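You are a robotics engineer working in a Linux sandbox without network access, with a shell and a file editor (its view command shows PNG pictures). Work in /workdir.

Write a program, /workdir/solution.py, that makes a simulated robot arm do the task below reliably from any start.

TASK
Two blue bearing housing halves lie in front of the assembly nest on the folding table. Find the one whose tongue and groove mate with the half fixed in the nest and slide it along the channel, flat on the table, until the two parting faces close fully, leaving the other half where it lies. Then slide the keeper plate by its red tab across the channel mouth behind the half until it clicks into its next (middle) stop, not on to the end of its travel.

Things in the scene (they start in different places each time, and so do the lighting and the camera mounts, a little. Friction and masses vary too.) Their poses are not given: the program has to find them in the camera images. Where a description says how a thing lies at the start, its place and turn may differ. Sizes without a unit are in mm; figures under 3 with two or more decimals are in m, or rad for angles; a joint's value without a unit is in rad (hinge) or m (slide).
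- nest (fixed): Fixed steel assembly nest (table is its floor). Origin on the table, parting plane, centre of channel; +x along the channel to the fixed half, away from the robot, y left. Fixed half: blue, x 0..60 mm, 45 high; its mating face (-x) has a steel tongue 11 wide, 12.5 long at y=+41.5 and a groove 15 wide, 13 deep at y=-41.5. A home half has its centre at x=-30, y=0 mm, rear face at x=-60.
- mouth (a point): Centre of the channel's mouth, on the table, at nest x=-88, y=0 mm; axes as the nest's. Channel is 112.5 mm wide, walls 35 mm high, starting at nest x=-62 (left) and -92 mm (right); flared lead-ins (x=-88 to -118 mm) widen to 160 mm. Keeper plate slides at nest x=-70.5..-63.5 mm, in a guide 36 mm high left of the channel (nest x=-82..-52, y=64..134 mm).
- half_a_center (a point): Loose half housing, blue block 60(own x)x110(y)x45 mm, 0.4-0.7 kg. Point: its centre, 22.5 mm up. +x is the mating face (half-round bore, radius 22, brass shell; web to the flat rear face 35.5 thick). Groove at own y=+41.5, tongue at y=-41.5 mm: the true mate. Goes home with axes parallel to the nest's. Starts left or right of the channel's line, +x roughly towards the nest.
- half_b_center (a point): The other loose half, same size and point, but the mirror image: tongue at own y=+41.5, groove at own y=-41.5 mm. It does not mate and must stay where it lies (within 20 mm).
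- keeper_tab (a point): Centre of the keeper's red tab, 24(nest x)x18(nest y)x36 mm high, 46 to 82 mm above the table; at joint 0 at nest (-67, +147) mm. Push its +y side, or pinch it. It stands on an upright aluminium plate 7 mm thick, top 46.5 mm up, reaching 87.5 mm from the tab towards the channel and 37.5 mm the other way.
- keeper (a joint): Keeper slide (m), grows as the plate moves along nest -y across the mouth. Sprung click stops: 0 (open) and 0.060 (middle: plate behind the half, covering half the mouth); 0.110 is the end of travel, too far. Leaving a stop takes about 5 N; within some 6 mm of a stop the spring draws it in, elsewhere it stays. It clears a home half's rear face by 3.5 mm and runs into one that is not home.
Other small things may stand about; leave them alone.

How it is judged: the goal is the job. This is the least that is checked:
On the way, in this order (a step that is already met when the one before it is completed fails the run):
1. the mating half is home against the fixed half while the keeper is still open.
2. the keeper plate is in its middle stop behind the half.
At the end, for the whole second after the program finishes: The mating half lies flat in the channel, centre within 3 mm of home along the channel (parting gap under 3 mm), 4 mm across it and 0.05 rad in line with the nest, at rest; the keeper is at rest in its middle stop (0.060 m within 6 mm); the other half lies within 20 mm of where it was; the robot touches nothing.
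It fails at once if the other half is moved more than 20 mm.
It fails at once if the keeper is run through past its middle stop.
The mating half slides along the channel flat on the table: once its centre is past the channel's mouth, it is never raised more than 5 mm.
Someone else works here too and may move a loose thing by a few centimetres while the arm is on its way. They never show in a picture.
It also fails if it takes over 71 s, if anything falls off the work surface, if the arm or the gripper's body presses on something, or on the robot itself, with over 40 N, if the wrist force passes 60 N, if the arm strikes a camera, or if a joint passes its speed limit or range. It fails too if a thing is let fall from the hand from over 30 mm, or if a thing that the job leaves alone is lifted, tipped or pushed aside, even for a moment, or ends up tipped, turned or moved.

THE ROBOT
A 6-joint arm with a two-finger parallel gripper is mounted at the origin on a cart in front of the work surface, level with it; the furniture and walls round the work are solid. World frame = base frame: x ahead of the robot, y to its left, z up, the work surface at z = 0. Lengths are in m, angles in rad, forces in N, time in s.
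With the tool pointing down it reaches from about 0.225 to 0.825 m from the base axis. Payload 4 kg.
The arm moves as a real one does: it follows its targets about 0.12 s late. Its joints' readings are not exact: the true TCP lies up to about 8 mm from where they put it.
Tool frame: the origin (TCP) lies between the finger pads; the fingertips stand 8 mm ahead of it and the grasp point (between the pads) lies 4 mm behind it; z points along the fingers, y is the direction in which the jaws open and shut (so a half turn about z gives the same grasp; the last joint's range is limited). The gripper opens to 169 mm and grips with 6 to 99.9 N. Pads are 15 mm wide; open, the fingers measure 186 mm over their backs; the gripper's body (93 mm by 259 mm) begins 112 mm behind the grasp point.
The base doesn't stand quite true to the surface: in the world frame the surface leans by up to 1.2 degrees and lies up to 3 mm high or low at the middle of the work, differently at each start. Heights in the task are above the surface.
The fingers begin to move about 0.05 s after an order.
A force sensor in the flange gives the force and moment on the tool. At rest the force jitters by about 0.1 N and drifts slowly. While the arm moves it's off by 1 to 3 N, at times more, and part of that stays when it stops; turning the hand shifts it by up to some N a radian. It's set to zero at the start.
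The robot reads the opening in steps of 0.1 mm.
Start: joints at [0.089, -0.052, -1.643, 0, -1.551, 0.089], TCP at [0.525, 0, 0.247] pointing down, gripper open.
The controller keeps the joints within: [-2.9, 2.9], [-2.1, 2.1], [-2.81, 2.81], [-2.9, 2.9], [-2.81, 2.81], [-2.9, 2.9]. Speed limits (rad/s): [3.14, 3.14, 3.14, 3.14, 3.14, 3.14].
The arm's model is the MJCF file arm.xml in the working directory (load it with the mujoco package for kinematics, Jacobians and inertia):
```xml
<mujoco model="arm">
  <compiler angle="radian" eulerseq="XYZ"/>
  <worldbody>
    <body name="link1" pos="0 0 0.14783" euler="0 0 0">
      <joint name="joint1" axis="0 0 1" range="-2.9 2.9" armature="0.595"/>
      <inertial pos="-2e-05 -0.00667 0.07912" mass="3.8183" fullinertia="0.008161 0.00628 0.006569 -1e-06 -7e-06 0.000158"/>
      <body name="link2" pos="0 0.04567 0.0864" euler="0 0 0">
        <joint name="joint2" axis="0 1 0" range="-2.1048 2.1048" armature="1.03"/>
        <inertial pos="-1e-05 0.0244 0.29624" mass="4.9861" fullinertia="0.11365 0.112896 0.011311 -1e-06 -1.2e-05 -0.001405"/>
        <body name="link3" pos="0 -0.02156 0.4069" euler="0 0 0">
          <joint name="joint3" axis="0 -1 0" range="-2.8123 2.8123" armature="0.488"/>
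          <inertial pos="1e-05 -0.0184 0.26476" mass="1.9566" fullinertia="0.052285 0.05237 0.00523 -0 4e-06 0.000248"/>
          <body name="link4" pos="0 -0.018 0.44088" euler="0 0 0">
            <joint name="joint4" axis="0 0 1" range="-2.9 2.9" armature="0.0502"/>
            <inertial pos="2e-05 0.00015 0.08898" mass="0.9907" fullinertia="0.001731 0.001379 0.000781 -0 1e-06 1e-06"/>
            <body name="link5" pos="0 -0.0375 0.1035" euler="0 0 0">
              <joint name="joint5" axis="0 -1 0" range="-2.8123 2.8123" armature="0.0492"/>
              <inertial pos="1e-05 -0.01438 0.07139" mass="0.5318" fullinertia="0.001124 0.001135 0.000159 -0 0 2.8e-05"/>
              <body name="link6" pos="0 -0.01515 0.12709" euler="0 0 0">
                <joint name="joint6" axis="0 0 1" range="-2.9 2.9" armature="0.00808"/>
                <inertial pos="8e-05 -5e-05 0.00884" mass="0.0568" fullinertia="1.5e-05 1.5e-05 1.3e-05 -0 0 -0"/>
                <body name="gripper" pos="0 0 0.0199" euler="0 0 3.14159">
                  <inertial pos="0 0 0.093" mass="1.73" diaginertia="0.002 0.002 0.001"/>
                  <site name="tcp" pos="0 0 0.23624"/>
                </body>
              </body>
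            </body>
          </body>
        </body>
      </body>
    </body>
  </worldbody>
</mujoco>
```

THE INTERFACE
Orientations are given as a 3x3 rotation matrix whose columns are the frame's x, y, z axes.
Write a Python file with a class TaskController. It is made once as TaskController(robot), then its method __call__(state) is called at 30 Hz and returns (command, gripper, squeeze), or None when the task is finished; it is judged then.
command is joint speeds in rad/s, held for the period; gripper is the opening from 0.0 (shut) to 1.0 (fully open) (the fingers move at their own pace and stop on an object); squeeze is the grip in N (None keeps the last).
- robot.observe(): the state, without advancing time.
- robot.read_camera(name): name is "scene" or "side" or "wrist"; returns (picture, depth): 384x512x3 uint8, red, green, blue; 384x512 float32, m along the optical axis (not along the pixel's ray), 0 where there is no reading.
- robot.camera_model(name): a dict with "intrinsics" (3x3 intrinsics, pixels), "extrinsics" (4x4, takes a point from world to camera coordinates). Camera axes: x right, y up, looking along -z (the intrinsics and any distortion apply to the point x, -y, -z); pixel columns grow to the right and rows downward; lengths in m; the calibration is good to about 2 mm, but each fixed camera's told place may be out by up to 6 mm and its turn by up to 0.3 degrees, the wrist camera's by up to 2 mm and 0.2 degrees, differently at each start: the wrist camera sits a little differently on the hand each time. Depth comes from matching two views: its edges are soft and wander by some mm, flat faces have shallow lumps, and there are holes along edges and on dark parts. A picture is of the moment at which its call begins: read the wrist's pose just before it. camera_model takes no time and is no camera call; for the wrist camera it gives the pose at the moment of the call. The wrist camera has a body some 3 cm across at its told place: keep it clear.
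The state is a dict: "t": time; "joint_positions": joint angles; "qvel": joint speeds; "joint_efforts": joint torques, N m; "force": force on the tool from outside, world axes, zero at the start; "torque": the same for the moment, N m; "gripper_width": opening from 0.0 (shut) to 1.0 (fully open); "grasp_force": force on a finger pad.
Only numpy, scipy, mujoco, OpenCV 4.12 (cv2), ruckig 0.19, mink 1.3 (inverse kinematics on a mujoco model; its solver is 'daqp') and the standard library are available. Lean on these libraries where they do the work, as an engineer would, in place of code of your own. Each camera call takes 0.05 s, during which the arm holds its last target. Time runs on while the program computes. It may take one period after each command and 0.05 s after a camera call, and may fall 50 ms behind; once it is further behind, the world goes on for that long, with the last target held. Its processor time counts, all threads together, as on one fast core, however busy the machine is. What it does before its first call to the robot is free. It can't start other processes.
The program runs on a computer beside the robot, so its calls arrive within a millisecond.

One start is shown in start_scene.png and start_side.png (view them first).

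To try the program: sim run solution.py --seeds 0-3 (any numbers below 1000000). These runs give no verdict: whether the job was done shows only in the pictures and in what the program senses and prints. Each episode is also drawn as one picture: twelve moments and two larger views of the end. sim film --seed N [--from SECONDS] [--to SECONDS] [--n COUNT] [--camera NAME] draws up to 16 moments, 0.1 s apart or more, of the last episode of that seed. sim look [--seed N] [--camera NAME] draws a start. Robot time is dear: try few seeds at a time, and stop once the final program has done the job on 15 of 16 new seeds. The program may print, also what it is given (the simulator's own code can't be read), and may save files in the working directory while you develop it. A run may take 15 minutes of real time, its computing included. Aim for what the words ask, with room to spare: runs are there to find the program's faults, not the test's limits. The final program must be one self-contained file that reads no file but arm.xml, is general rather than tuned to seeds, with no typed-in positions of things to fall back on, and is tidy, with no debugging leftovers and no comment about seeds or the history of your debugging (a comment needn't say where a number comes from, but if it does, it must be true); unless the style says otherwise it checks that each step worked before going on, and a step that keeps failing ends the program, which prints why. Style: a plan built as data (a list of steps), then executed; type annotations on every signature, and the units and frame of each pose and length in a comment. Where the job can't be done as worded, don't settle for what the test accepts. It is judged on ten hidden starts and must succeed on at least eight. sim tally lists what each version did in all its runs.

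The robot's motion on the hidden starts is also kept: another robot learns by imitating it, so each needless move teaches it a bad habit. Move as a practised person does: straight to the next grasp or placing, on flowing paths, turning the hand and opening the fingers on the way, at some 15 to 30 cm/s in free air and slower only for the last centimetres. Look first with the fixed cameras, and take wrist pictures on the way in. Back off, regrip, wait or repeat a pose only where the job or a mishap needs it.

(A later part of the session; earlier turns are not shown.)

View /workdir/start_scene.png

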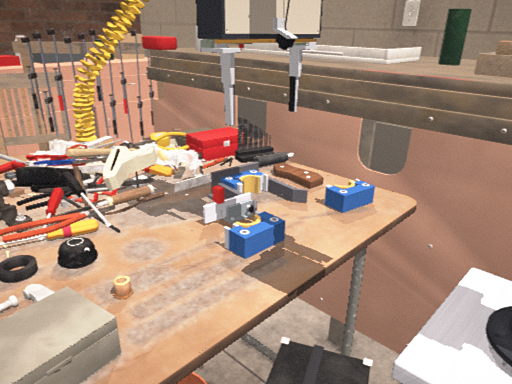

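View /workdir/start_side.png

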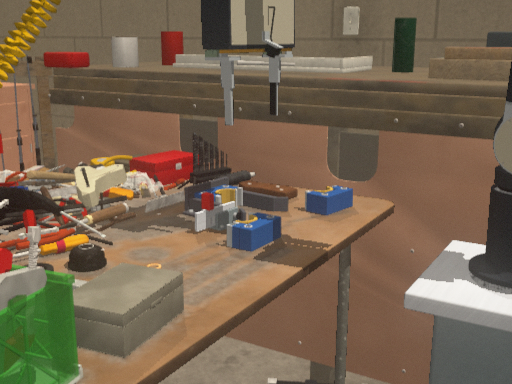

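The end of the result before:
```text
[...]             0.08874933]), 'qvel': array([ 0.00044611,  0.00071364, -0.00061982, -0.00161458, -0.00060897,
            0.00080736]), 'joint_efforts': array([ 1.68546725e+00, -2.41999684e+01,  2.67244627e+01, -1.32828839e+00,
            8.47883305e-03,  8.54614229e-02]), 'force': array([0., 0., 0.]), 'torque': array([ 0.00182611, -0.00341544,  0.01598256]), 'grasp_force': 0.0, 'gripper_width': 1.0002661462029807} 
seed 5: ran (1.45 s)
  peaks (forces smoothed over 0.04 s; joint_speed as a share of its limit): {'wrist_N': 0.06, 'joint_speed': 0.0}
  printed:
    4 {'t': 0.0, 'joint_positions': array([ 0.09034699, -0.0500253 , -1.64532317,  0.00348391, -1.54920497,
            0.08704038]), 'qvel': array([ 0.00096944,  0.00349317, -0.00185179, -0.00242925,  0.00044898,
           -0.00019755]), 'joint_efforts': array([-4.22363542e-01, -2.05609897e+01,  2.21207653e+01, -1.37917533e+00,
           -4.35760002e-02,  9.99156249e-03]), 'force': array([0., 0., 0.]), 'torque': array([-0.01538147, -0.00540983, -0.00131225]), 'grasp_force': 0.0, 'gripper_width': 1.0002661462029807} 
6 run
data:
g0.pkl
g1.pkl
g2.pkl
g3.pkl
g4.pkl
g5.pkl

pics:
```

```bash
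cd /workdir; cat > dev/show.py <<'E'
import pickle,cv2,numpy as np
rows=[]
for k in range(6):
    d=pickle.load(open(f'data/g{k}.pkl','rb'))
    rows.append(np.hstack([d[n][0] for n in ('scene','side','wrist')]))
cv2.imwrite('pics/a.png',np.vstack(rows[:3])[...,::-1]);cv2.imwrite('pics/b.png',np.vstack(rows[3:])[...,::-1])
for k in range(6):
  d=pickle.load(open(f'data/g{k}.pkl','rb'))
  for n in ('scene','side','wrist'):
    print(n,np.linalg.inv(d[n][2]['extrinsics'])[:3,3].round(3),d[n][2].keys(),d[n][2]['intrinsics'][0,0])
E
python dev/show.py
```

View /workdir/pics/a.png

View /workdir/pics/b.png

```text
scene [0.012 0.563 0.409] dict_keys(['intrinsics', 'extrinsics']) 400.9149952112228
side [-0.102  1.097  0.438] dict_keys(['intrinsics', 'extrinsics']) 627.6369293703266
wrist [0.603 0.015 0.462] dict_keys(['intrinsics', 'extrinsics']) 426.2343907027533
scene [0.015 0.578 0.398] dict_keys(['intrinsics', 'extrinsics']) 400.9149952112228
side [-0.131  1.098  0.414] dict_keys(['intrinsics', 'extrinsics']) 627.6369293703266
wrist [0.602 0.014 0.461] dict_keys(['intrinsics', 'extrinsics']) 426.2343907027533
scene [0.041 0.587 0.405] dict_keys(['intrinsics', 'extrinsics']) 400.9149952112228
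side [-0.098  1.109  0.44 ] dict_keys(['intrinsics', 'extrinsics']) 627.6369293703266
wrist [0.603 0.015 0.46 ] dict_keys(['intrinsics', 'extrinsics']) 426.2343907027533
scene [0.018 0.564 0.404] dict_keys(['intrinsics', 'extrinsics']) 400.9149952112228
side [-0.123  1.099  0.423] dict_keys(['intrinsics', 'extrinsics']) 627.6369293703266
wrist [0.603 0.015 0.461] dict_keys(['intrinsics', 'extrinsics']) 426.2343907027533
scene [0.025 0.589 0.405] dict_keys(['intrinsics', 'extrinsics']) 400.9149952112228
side [-0.094  1.091  0.435] dict_keys(['intrinsics', 'extrinsics']) 627.6369293703266
wrist [0.603 0.015 0.459] dict_keys(['intrinsics', 'extrinsics']) 426.2343907027533
scene [0.035 0.592 0.426] dict_keys(['intrinsics', 'extrinsics']) 400.9149952112228
side [-0.111  1.111  0.438] dict_keys(['intrinsics', 'extrinsics']) 627.6369293703266
wrist [0.602 0.014 0.462] dict_keys(['intrinsics', 'extrinsics']) 426.2343907027533
```

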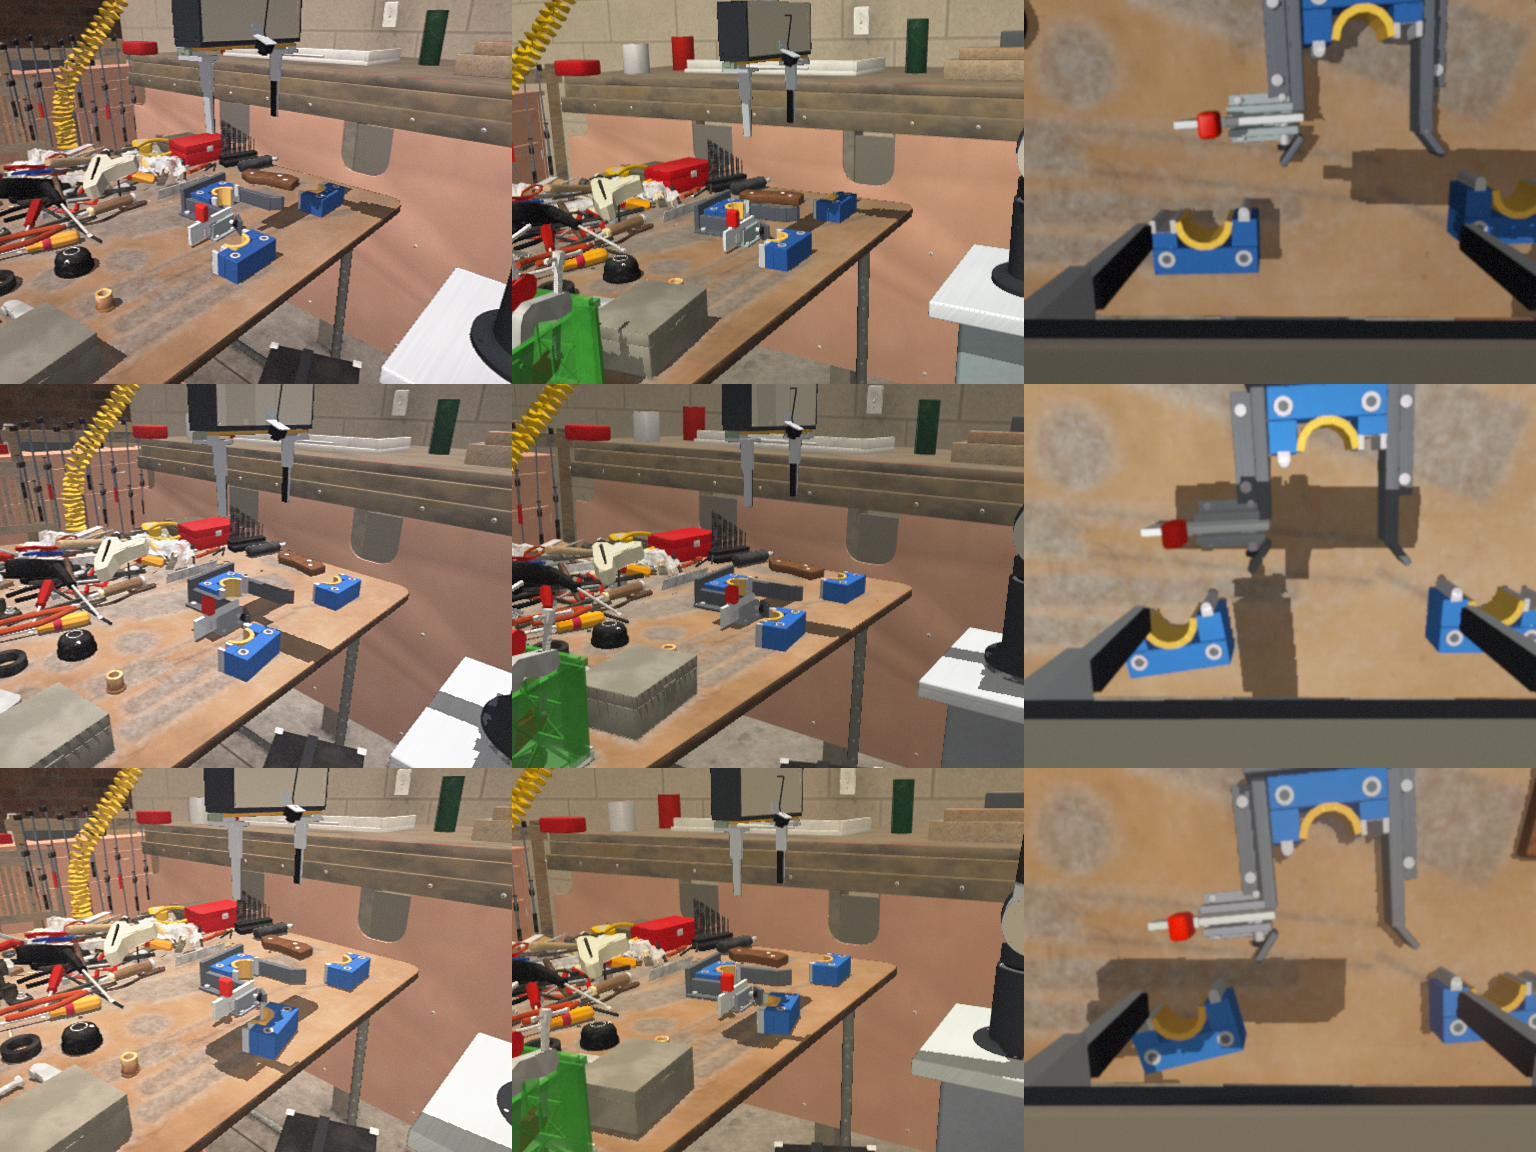

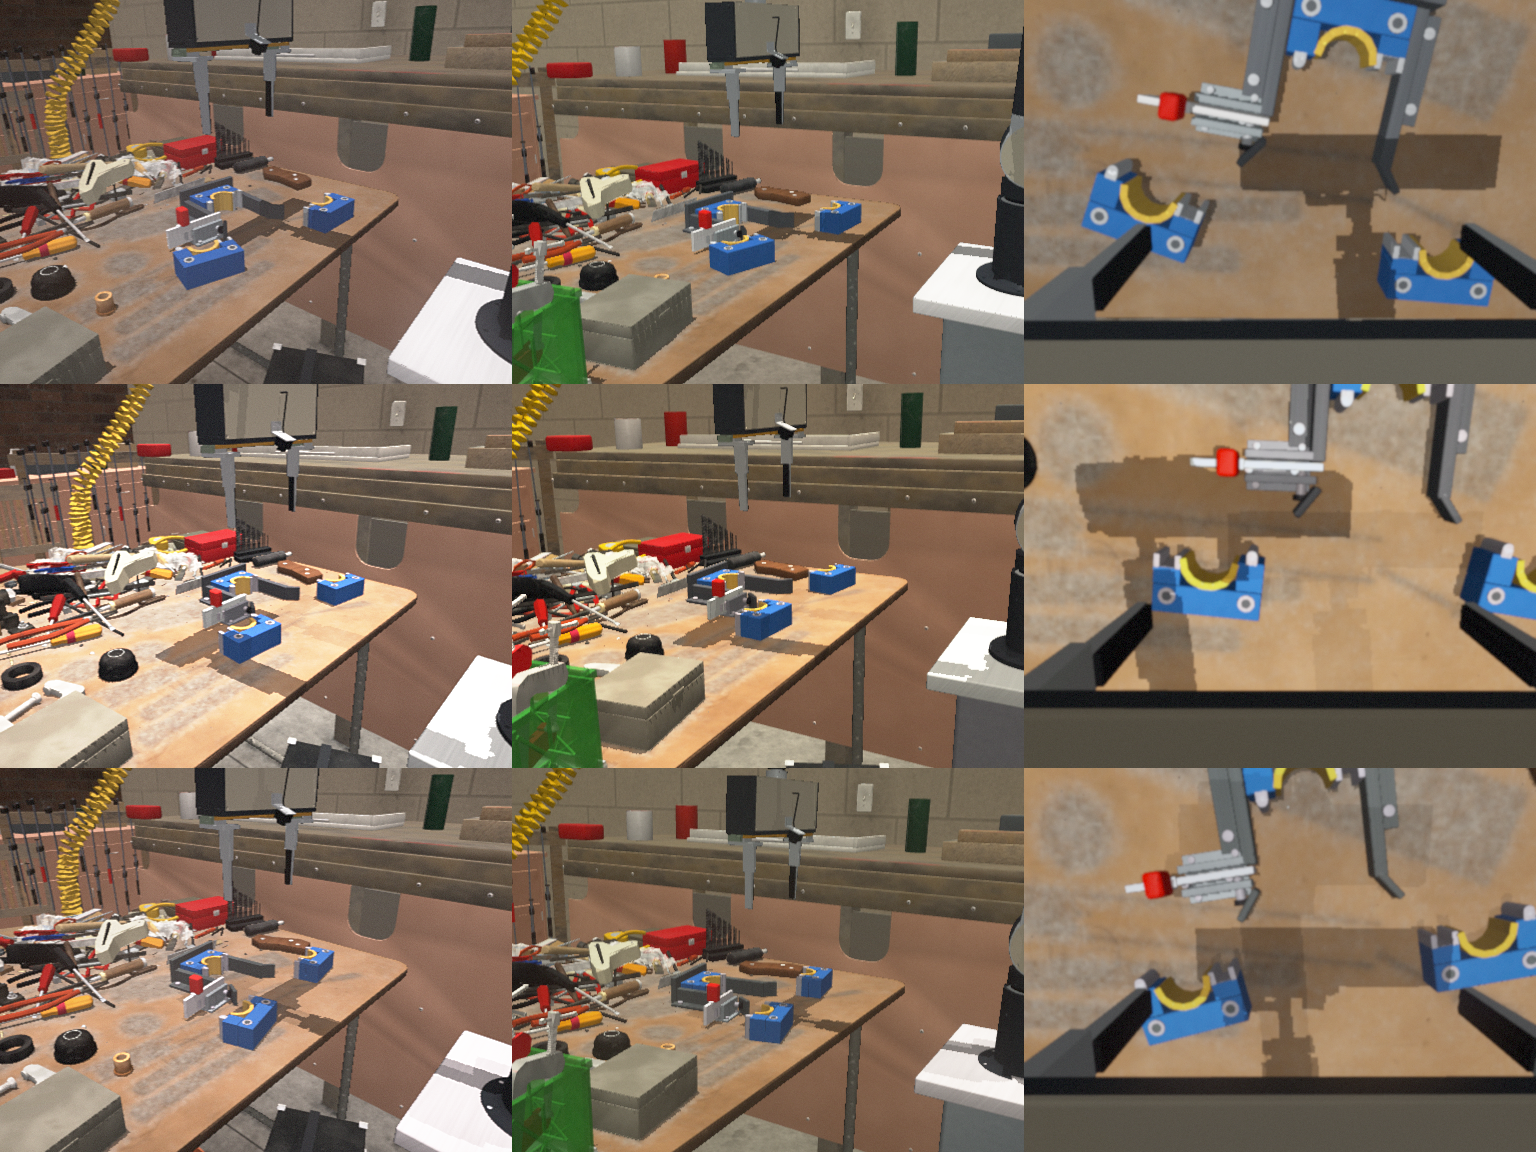

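```bash
cd /workdir; cat > dev/util.py <<'E'
import pickle,cv2,numpy as np
def cloud(im,dp,m):
    K=m['intrinsics'];T=np.linalg.inv(m['extrinsics'])
    v,u=np.mgrid[:dp.shape[0],:dp.shape[1]]
    P=np.stack([(u-K[0,2])/K[0,0]*dp,-(v-K[1,2])/K[1,1]*dp,-dp],-1)
    return P@T[:3,:3].T+T[:3,3]
def top(im,dp,m,x0=.3,x1=.8,y0=-.35,y1=.3,res=.001):
    P=cloud(im,dp,m)[dp>0];c=im[dp>0];k=P[:,2]<.12;P=P[k];c=c[k]
    o=np.argsort(P[:,2]);P=P[o];c=c[o]
    H,W=int((x1-x0)/res),int((y1-y0)/res)
    r=((x1-P[:,0])/res).astype(int);q=((y1-P[:,1])/res).astype(int)
    k=(r>=0)&(r<H-1)&(q>=0)&(q<W-1)
    A=np.zeros((H,W,3),np.uint8);B=A.copy()
    hc=cv2.applyColorMap(np.clip((P[:,2]+.01)/.1*255,0,255).astype(np.uint8)[:,None],cv2.COLORMAP_TURBO)[:,0,::-1]
    for a in (0,1):
      for b in (0,1):
        A[r[k]+a,q[k]+b]=c[k];B[r[k]+a,q[k]+b]=hc[k]
    return A,B
E
cat > dev/s2.py <<'E'
import sys;sys.path.insert(0,'dev')
from util import *
d=pickle.load(open('data/g3.pkl','rb'))
cv2.imwrite('pics/a.png',np.vstack([np.hstack(top(*d[n])) for n in ('scene','side','wrist')])[...,::-1])
im,dp,m=d['wrist']
P=cloud(im,dp,m)
hc=cv2.applyColorMap(np.clip((P[...,2]+.01)/.1*255,0,255).astype(np.uint8),cv2.COLORMAP_TURBO);hc[dp==0]=0
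cv2.imwrite('pics/b.png',cv2.resize(np.vstack([im[:320,:,::-1],hc[:320]]),None,fx=3,fy=3,interpolation=cv2.INTER_NEAREST))
E
python dev/s2.py
```

View /workdir/pics/a.png

View /workdir/pics/b.png

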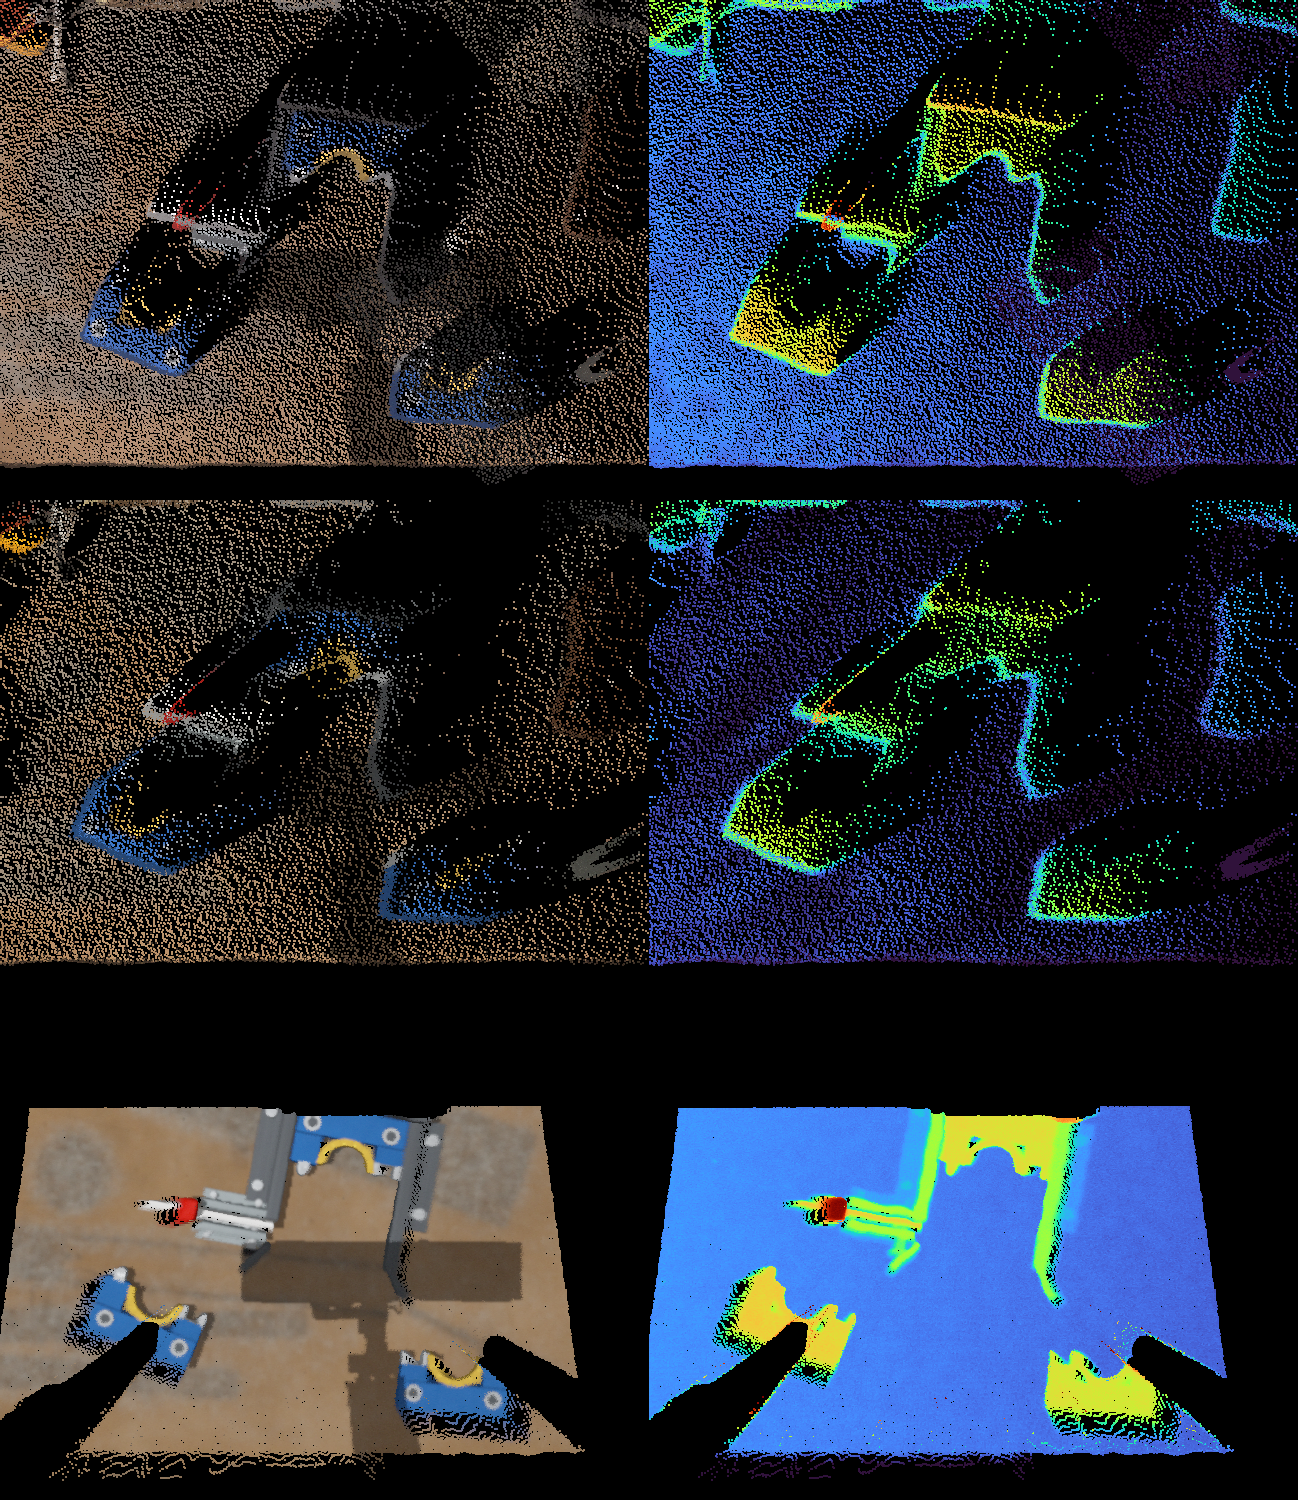

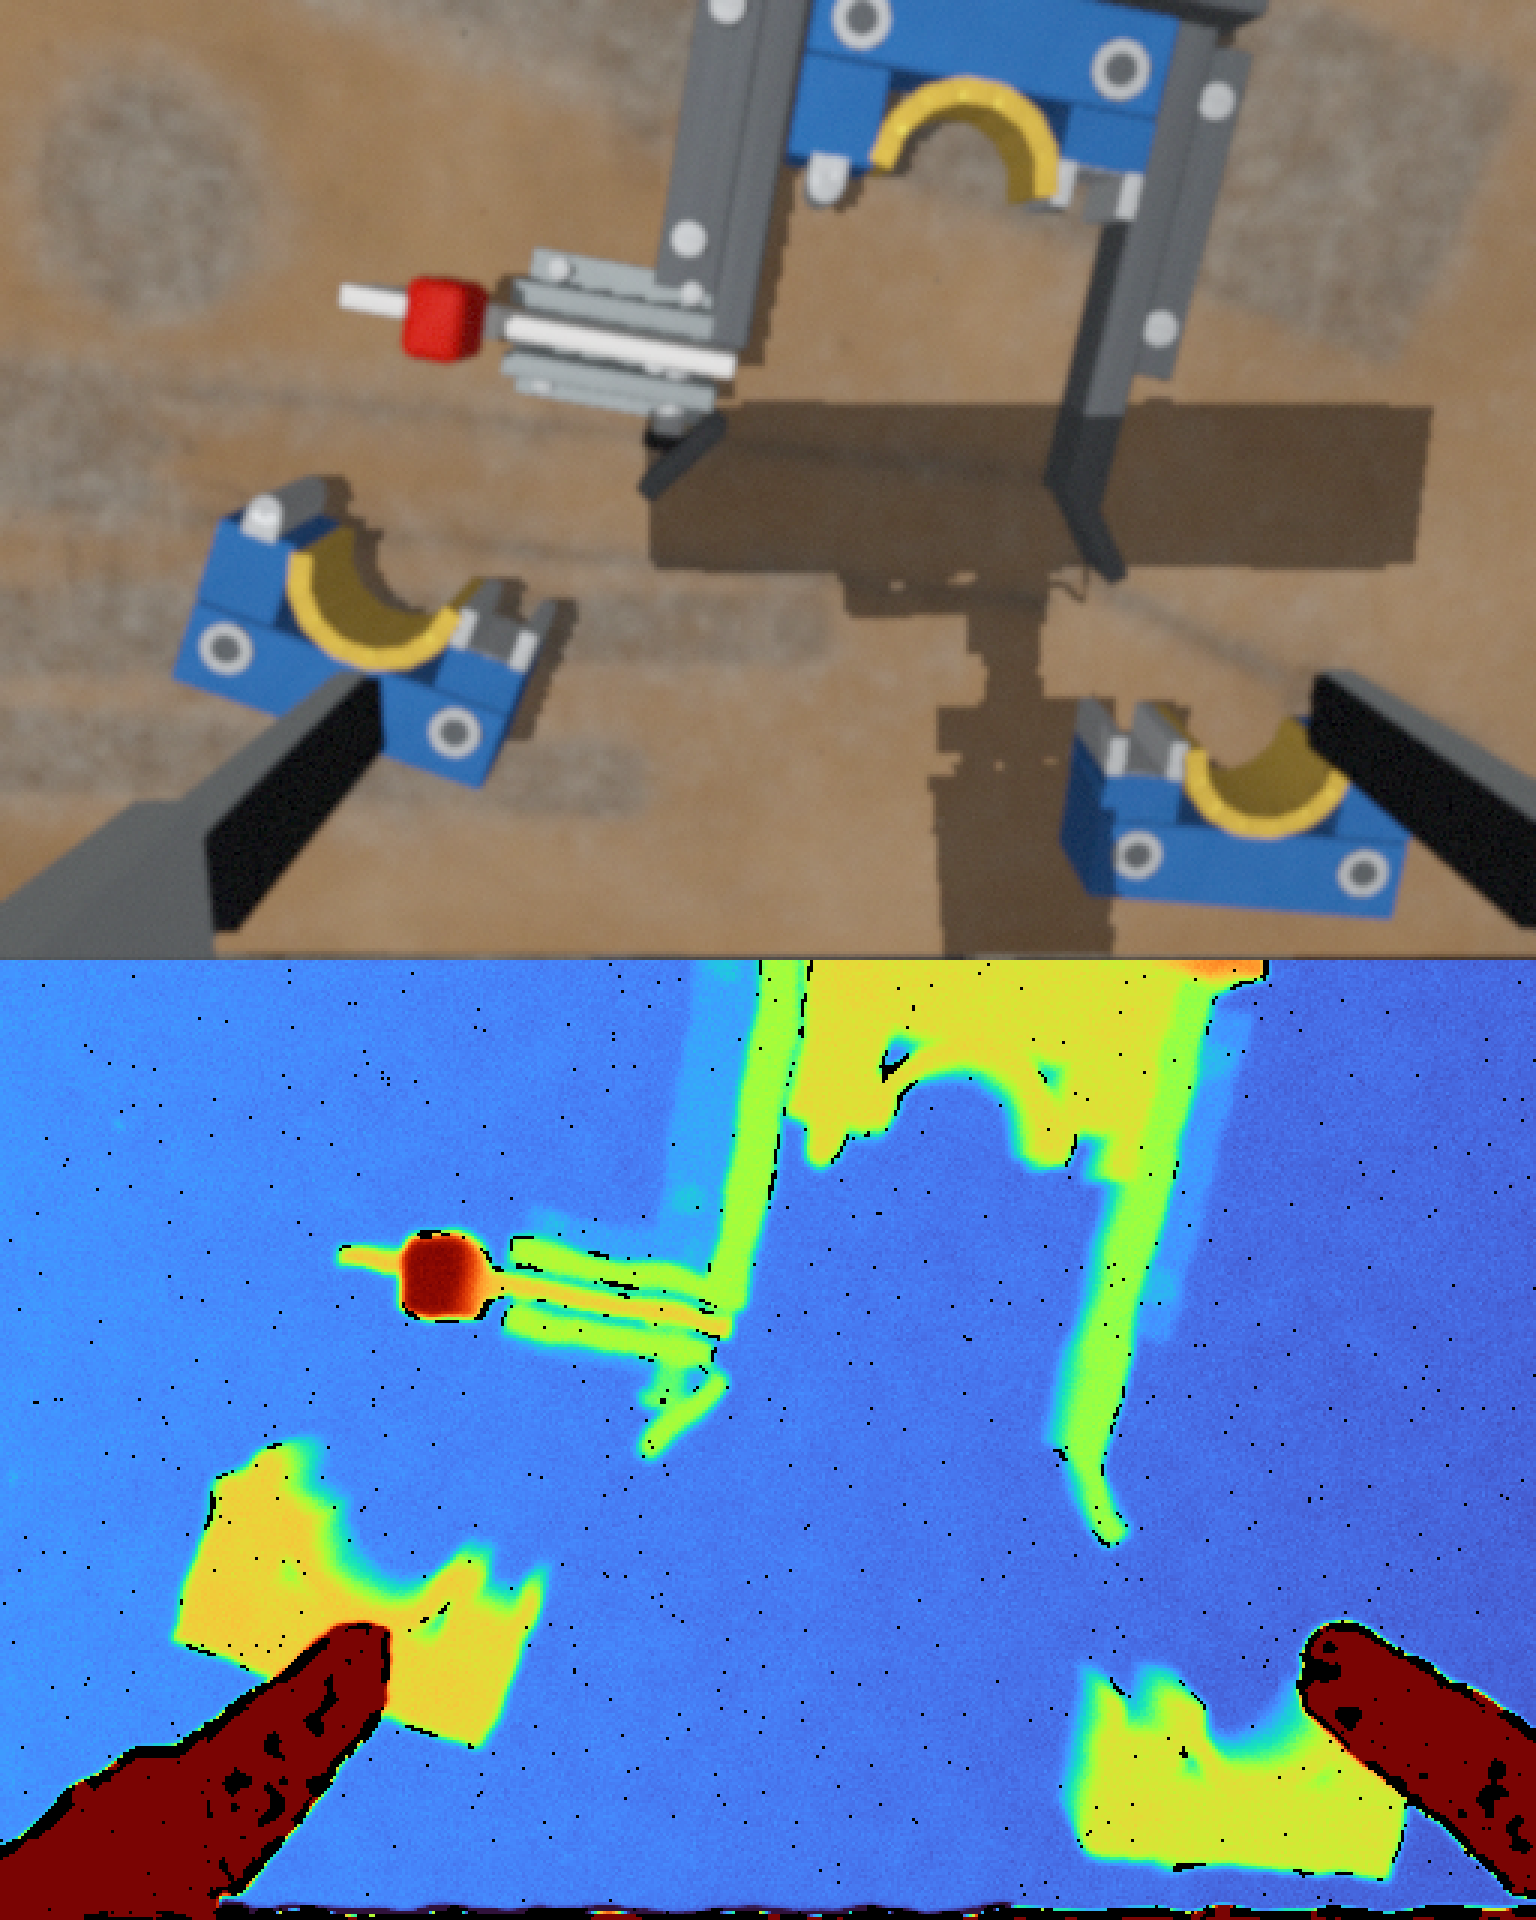

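```bash
cd /workdir; cat > dev/p1.py <<'E'
import sys;sys.path.insert(0,'dev')
from util import *
from scipy.optimize import least_squares
import mujoco
M=mujoco.MjModel.from_xml_path('arm.xml');D=mujoco.MjData(M)
def plane(P):
    r=np.hypot(P[:,0],P[:,1]);Q=P[(abs(P[:,2])<.025)&(r>.3)&(r<.8)&(abs(P[:,1])<.35)][::7]
    A=np.c_[Q[:,:2],np.ones(len(Q))];c=np.array([0,0,np.median(Q[:,2])])
    for t in (.012,.006,.003,.002):
        k=abs(A@c-Q[:,2])<t;c=np.linalg.lstsq(A[k],Q[k,2],rcond=None)[0]
    return c
def boxes(B,p):
    d=[]
    for cx,cy,hx,hy,a in B:
        c,s=np.cos(a),np.sin(a);x=p[:,0]-cx;y=p[:,1]-cy
        q=np.c_[abs(c*x+s*y)-hx,abs(-s*x+c*y)-hy]
        d.append(np.linalg.norm(np.maximum(q,0),axis=1)+np.minimum(q.max(1),0))
    return np.min(d,0)
def loc(p,z):
    c,s=np.cos(z[2]),np.sin(z[2]);d=p-z[:2];return np.c_[c*d[:,0]+s*d[:,1],-s*d[:,0]+c*d[:,1]]
outs=[]
for k in range(6):
    d=pickle.load(open(f'data/g{k}.pkl','rb'))
    D.qpos[:]=d['st']['joint_positions'];mujoco.mj_kinematics(M,D)
    T=np.eye(4);T[:3,:3]=D.site_xmat[0].reshape(3,3);T[:3,3]=D.site_xpos[0]
    X=np.linalg.inv(T)@np.linalg.inv(d['wrist'][2]['extrinsics']);print('cam in tcp',X[:3,3].round(4),X[:3,2].round(4))
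    if k==0: print(T)
    for n in ('scene','side','wrist'):
        im,dp,m=d[n];P=cloud(im,dp,m);c=plane(P[dp>0]);h=P[...,2]-P[...,0]*c[0]-P[...,1]*c[1]-c[2]
        hsv=cv2.cvtColor(im,cv2.COLOR_RGB2HSV)
        blue=(hsv[...,0]>98)&(hsv[...,0]<120)&(hsv[...,1]>110)&(dp>0)&(h>.005)&(h<.06)
        red=((hsv[...,0]<6)|(hsv[...,0]>172))&(hsv[...,1]>150)&(dp>0)&(h>.05)&(h<.095)
        print(k,n,c[:2].round(4),round(c@[.55,0,1],4))
        for nm,mk in (('blue',blue),('red',red)):
            N,L,S,_=cv2.connectedComponentsWithStats(cv2.morphologyEx(mk.astype(np.uint8),cv2.MORPH_CLOSE,np.ones((5,5))))
            print('   ',nm,[(int(S[i,4]),np.median(P[(L==i)&mk],0)[:2].round(3).tolist(),round(float(np.percentile(h[(L==i)&mk],90)),4)) for i in range(1,N) if S[i,4]>40 and np.hypot(*np.median(P[(L==i)&mk],0)[:2])<.9])
    tab=np.median(P[red&(h>.075)],0)[:2]
    B=[(0,62,62,6,0),(-15,-62,77,6,0),(45,0,16,55,0),(15,41,15,14,0),(15,-41,15,14,0),(-67,99,15,35,0),(-67,122,3.5,62.5,0),(-67,147,12,9,0),(-103,72,19,3,-.67),(-103,-72,19,3,.67)]
    B=[(a/1e3,b/1e3,c_/1e3,e/1e3,f) for a,b,c_,e,f in B]
    hi=P[(dp>0)&(h>.025)&(h<.09)][::3,:2];best=None
    for a in (-.15,0,.15):
        z=np.r_[tab-np.array([[np.cos(a),-np.sin(a)],[np.sin(a),np.cos(a)]])@[-.067,.147],a]
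        r=least_squares(lambda z:np.maximum(boxes(B,loc(hi,z)),0),z,loss='cauchy',f_scale=.002)
        if best is None or r.cost<best.cost:best=r
    z=best.x;print('nest',z)
    # orthophotos
    res=.0004;gx,gy=np.meshgrid(.08-np.arange(550)*res,.2-np.arange(780)*res,indexing='ij')
    def ortho(H):
        cs,sn=np.cos(z[2]),np.sin(z[2]);wx=z[0]+cs*gx-sn*gy;wy=z[1]+sn*gx+cs*gy;W=np.stack([wx,wy,c[0]*wx+c[1]*wy+c[2]+H],-1)
        C=W@m['extrinsics'][:3,:3].T+m['extrinsics'][:3,3];K=m['intrinsics']
        u=(K[0,0]*C[...,0]/-C[...,2]+K[0,2]).astype('f');v=(K[1,1]*C[...,1]/C[...,2]+K[1,2]).astype('f')
        return cv2.remap(im,u,v,cv2.INTER_CUBIC),cv2.remap(h.astype('f'),u,v,cv2.INTER_NEAREST)
    outs.append((ortho(.035),ortho(.045)))
def grid(A):
    A=cv2.resize(A,None,fx=2,fy=2,interpolation=cv2.INTER_CUBIC)
    for x in range(-140,81,20):
        r=int((80-x)*5);A[r:r+1]=A[r:r+1]//2+np.uint8([0,127,0]);cv2.putText(A,str(x),(2,r),0,.5,(255,255,255))
    for y in range(-100,201,20):
        r=int((200-y)*5);A[:,r:r+1]=A[:,r:r+1]//2+np.uint8([0,127,0]);cv2.putText(A,str(y),(r,12),0,.5,(255,255,255))
    return A[...,::-1]
cv2.imwrite('pics/a.png',grid(outs[2][0][0]));cv2.imwrite('pics/b.png',grid(outs[1][1][0]))
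E
python dev/p1.py
```

View /workdir/pics/a.png

View /workdir/pics/b.png

```text
cam in tcp [ 0.0775 -0.0136 -0.2157] [ 0.2225  0.0014 -0.9749]
[[ 0.9999947   0.00297969  0.00131383  0.52547711]
 [ 0.00297497 -0.99998917  0.00357917  0.0021888 ]
 [ 0.00132448 -0.00357525 -0.99999273  0.24630117]
 [ 0.          0.          0.          1.        ]]
0 scene [0.0047 0.0187] -0.0076
    blue [(354, [0.684, -0.018], 0.0454), (888, [0.458, -0.176], 0.0449), (1656, [0.418, 0.122], 0.0453)]
    red [(144, [0.564, 0.096], 0.0779)]
0 side [0.0169 0.0157] -0.0036
    blue [(814, [0.468, -0.169], 0.0456), (284, [0.692, 0.0], 0.0444), (1211, [0.429, 0.143], 0.043)]
    red [(128, [0.579, 0.094], 0.073)]
0 wrist [0.0056 0.0118] -0.0004
    blue [(2328, [0.675, -0.03], 0.0458), (2625, [0.478, -0.191], 0.0459), (3296, [0.441, 0.081], 0.046)]
    red [(543, [0.575, 0.079], 0.0828)]
nest [ 0.63328845 -0.06329777 -0.02888405]
cam in tcp [ 0.0775 -0.0137 -0.2157] [ 0.2226  0.0013 -0.9749]
1 scene [0.0212 0.002 ] -0.0004
    blue [(396, [0.656, 0.013], 0.0471), (969, [0.432, -0.16], 0.0444), (1723, [0.403, 0.154], 0.0445)]
    red [(206, [0.543, 0.126], 0.0777)]
1 side [0.0233 0.0018] 0.006
    blue [(296, [0.659, 0.023], 0.045), (806, [0.431, -0.147], 0.0411), (1193, [0.4, 0.171], 0.0427)]
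    red [(186, [0.542, 0.125], 0.0742)]
1 wrist [0.0208 0.0065] -0.0011
    blue [(4905, [0.663, -0.02], 0.0461), (1630, [0.454, -0.154], 0.046), (3082, [0.423, 0.102], 0.0461), (321, [0.455, -0.241], 0.0461)]
    red [(570, [0.552, 0.11], 0.0825)]
nest [ 0.62123962 -0.02983317  0.03529063]
cam in tcp [ 0.0775 -0.0136 -0.2157] [ 0.2225  0.0014 -0.9749]
2 scene [-0.0143  0.0012] -0.0037
    blue [(377, [0.654, 0.014], 0.0462), (922, [0.431, -0.158], 0.0456), (1544, [0.399, 0.143], 0.0457)]
    red [(201, [0.536, 0.12], 0.0782)]
2 side [-0.018  -0.0073] 0.0005
    blue [(795, [0.426, -0.159], 0.0458), (306, [0.657, 0.012], 0.0435), (994, [0.396, 0.157], 0.0423)]
    red [(138, [0.534, 0.113], 0.0719)]
2 wrist [-0.0153 -0.0007] 0.0022
    blue [(4770, [0.66, -0.022], 0.0458), (3576, [0.417, 0.094], 0.0458), (705, [0.442, -0.158], 0.0463), (303, [0.454, -0.236], 0.0462)]
    red [(578, [0.544, 0.104], 0.0823)]
nest [ 0.61904593 -0.03218073  0.08061855]
cam in tcp [ 0.0775 -0.0136 -0.2157] [ 0.2225  0.0014 -0.9749]
3 scene [-0.0038  0.0144] 0.0025
    blue [(325, [0.658, -0.013], 0.0468), (1083, [0.387, -0.12], 0.0442), (2025, [0.453, 0.177], 0.0462)]
    red [(158, [0.576, 0.121], 0.0785)]
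3 side [-0.0055  0.0074] -0.0039
    blue [(204, [0.671, -0.031], 0.0437), (863, [0.39, -0.106], 0.0418), (1680, [0.458, 0.192], 0.0442)]
    red [(112, [0.585, 0.129], 0.0716)]
3 wrist [0.0013 0.0131] 0.0051
    blue [(4475, [0.665, -0.053], 0.0457), (1781, [0.492, 0.186], 0.046), (1259, [0.462, 0.122], 0.0459), (3153, [0.408, -0.137], 0.0457)]
    red [(622, [0.591, 0.109], 0.0823)]
nest [ 0.62710795 -0.04255445 -0.18281732]
cam in tcp [ 0.0775 -0.0136 -0.2156] [ 0.2226  0.0014 -0.9749]
4 scene [0.0003 0.0152] 0.0012
    blue [(303, [0.714, -0.046], 0.0454), (898, [0.471, -0.203], 0.0428), (1542, [0.466, 0.117], 0.0442)]
    red [(123, [0.605, 0.078], 0.0741)]
4 side [0.0061 0.0143] 0.0018
    blue [(846, [0.471, -0.194], 0.0392), (184, [0.712, -0.032], 0.048), (1260, [0.463, 0.13], 0.042)]
    red [(155, [0.603, 0.077], 0.0763)]
4 wrist [0.0021 0.0162] -0.0005
    blue [(270, [0.68, -0.04], 0.0459), (2931, [0.493, -0.202], 0.0457), (3564, [0.486, 0.083], 0.0459)]
    red [(541, [0.614, 0.062], 0.0828)]
nest [ 0.65209024 -0.08826277 -0.16978194]
cam in tcp [ 0.0775 -0.0136 -0.2157] [ 0.2225  0.0013 -0.9749]
5 scene [-0.016  -0.0041] 0.0048
    blue [(732, [0.488, -0.142], 0.045), (361, [0.698, 0.035], 0.0458), (1630, [0.431, 0.154], 0.0452)]
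    red [(183, [0.57, 0.141], 0.0776), (42, [0.738, 0.413], 0.0538)]
5 side [-0.0033 -0.0034] -0.0042
    blue [(572, [0.493, -0.143], 0.0441), (299, [0.701, 0.045], 0.0444), (1185, [0.437, 0.156], 0.0449)]
    red [(161, [0.581, 0.133], 0.0747)]
5 wrist [-0.0111 -0.0035] 0.0009
    blue [(770, [0.673, 0.036], 0.0461), (3494, [0.501, -0.193], 0.0461), (3011, [0.446, 0.093], 0.0461)]
    red [(616, [0.581, 0.124], 0.0828)]
nest [ 0.64512716 -0.01384208  0.02433067]
```

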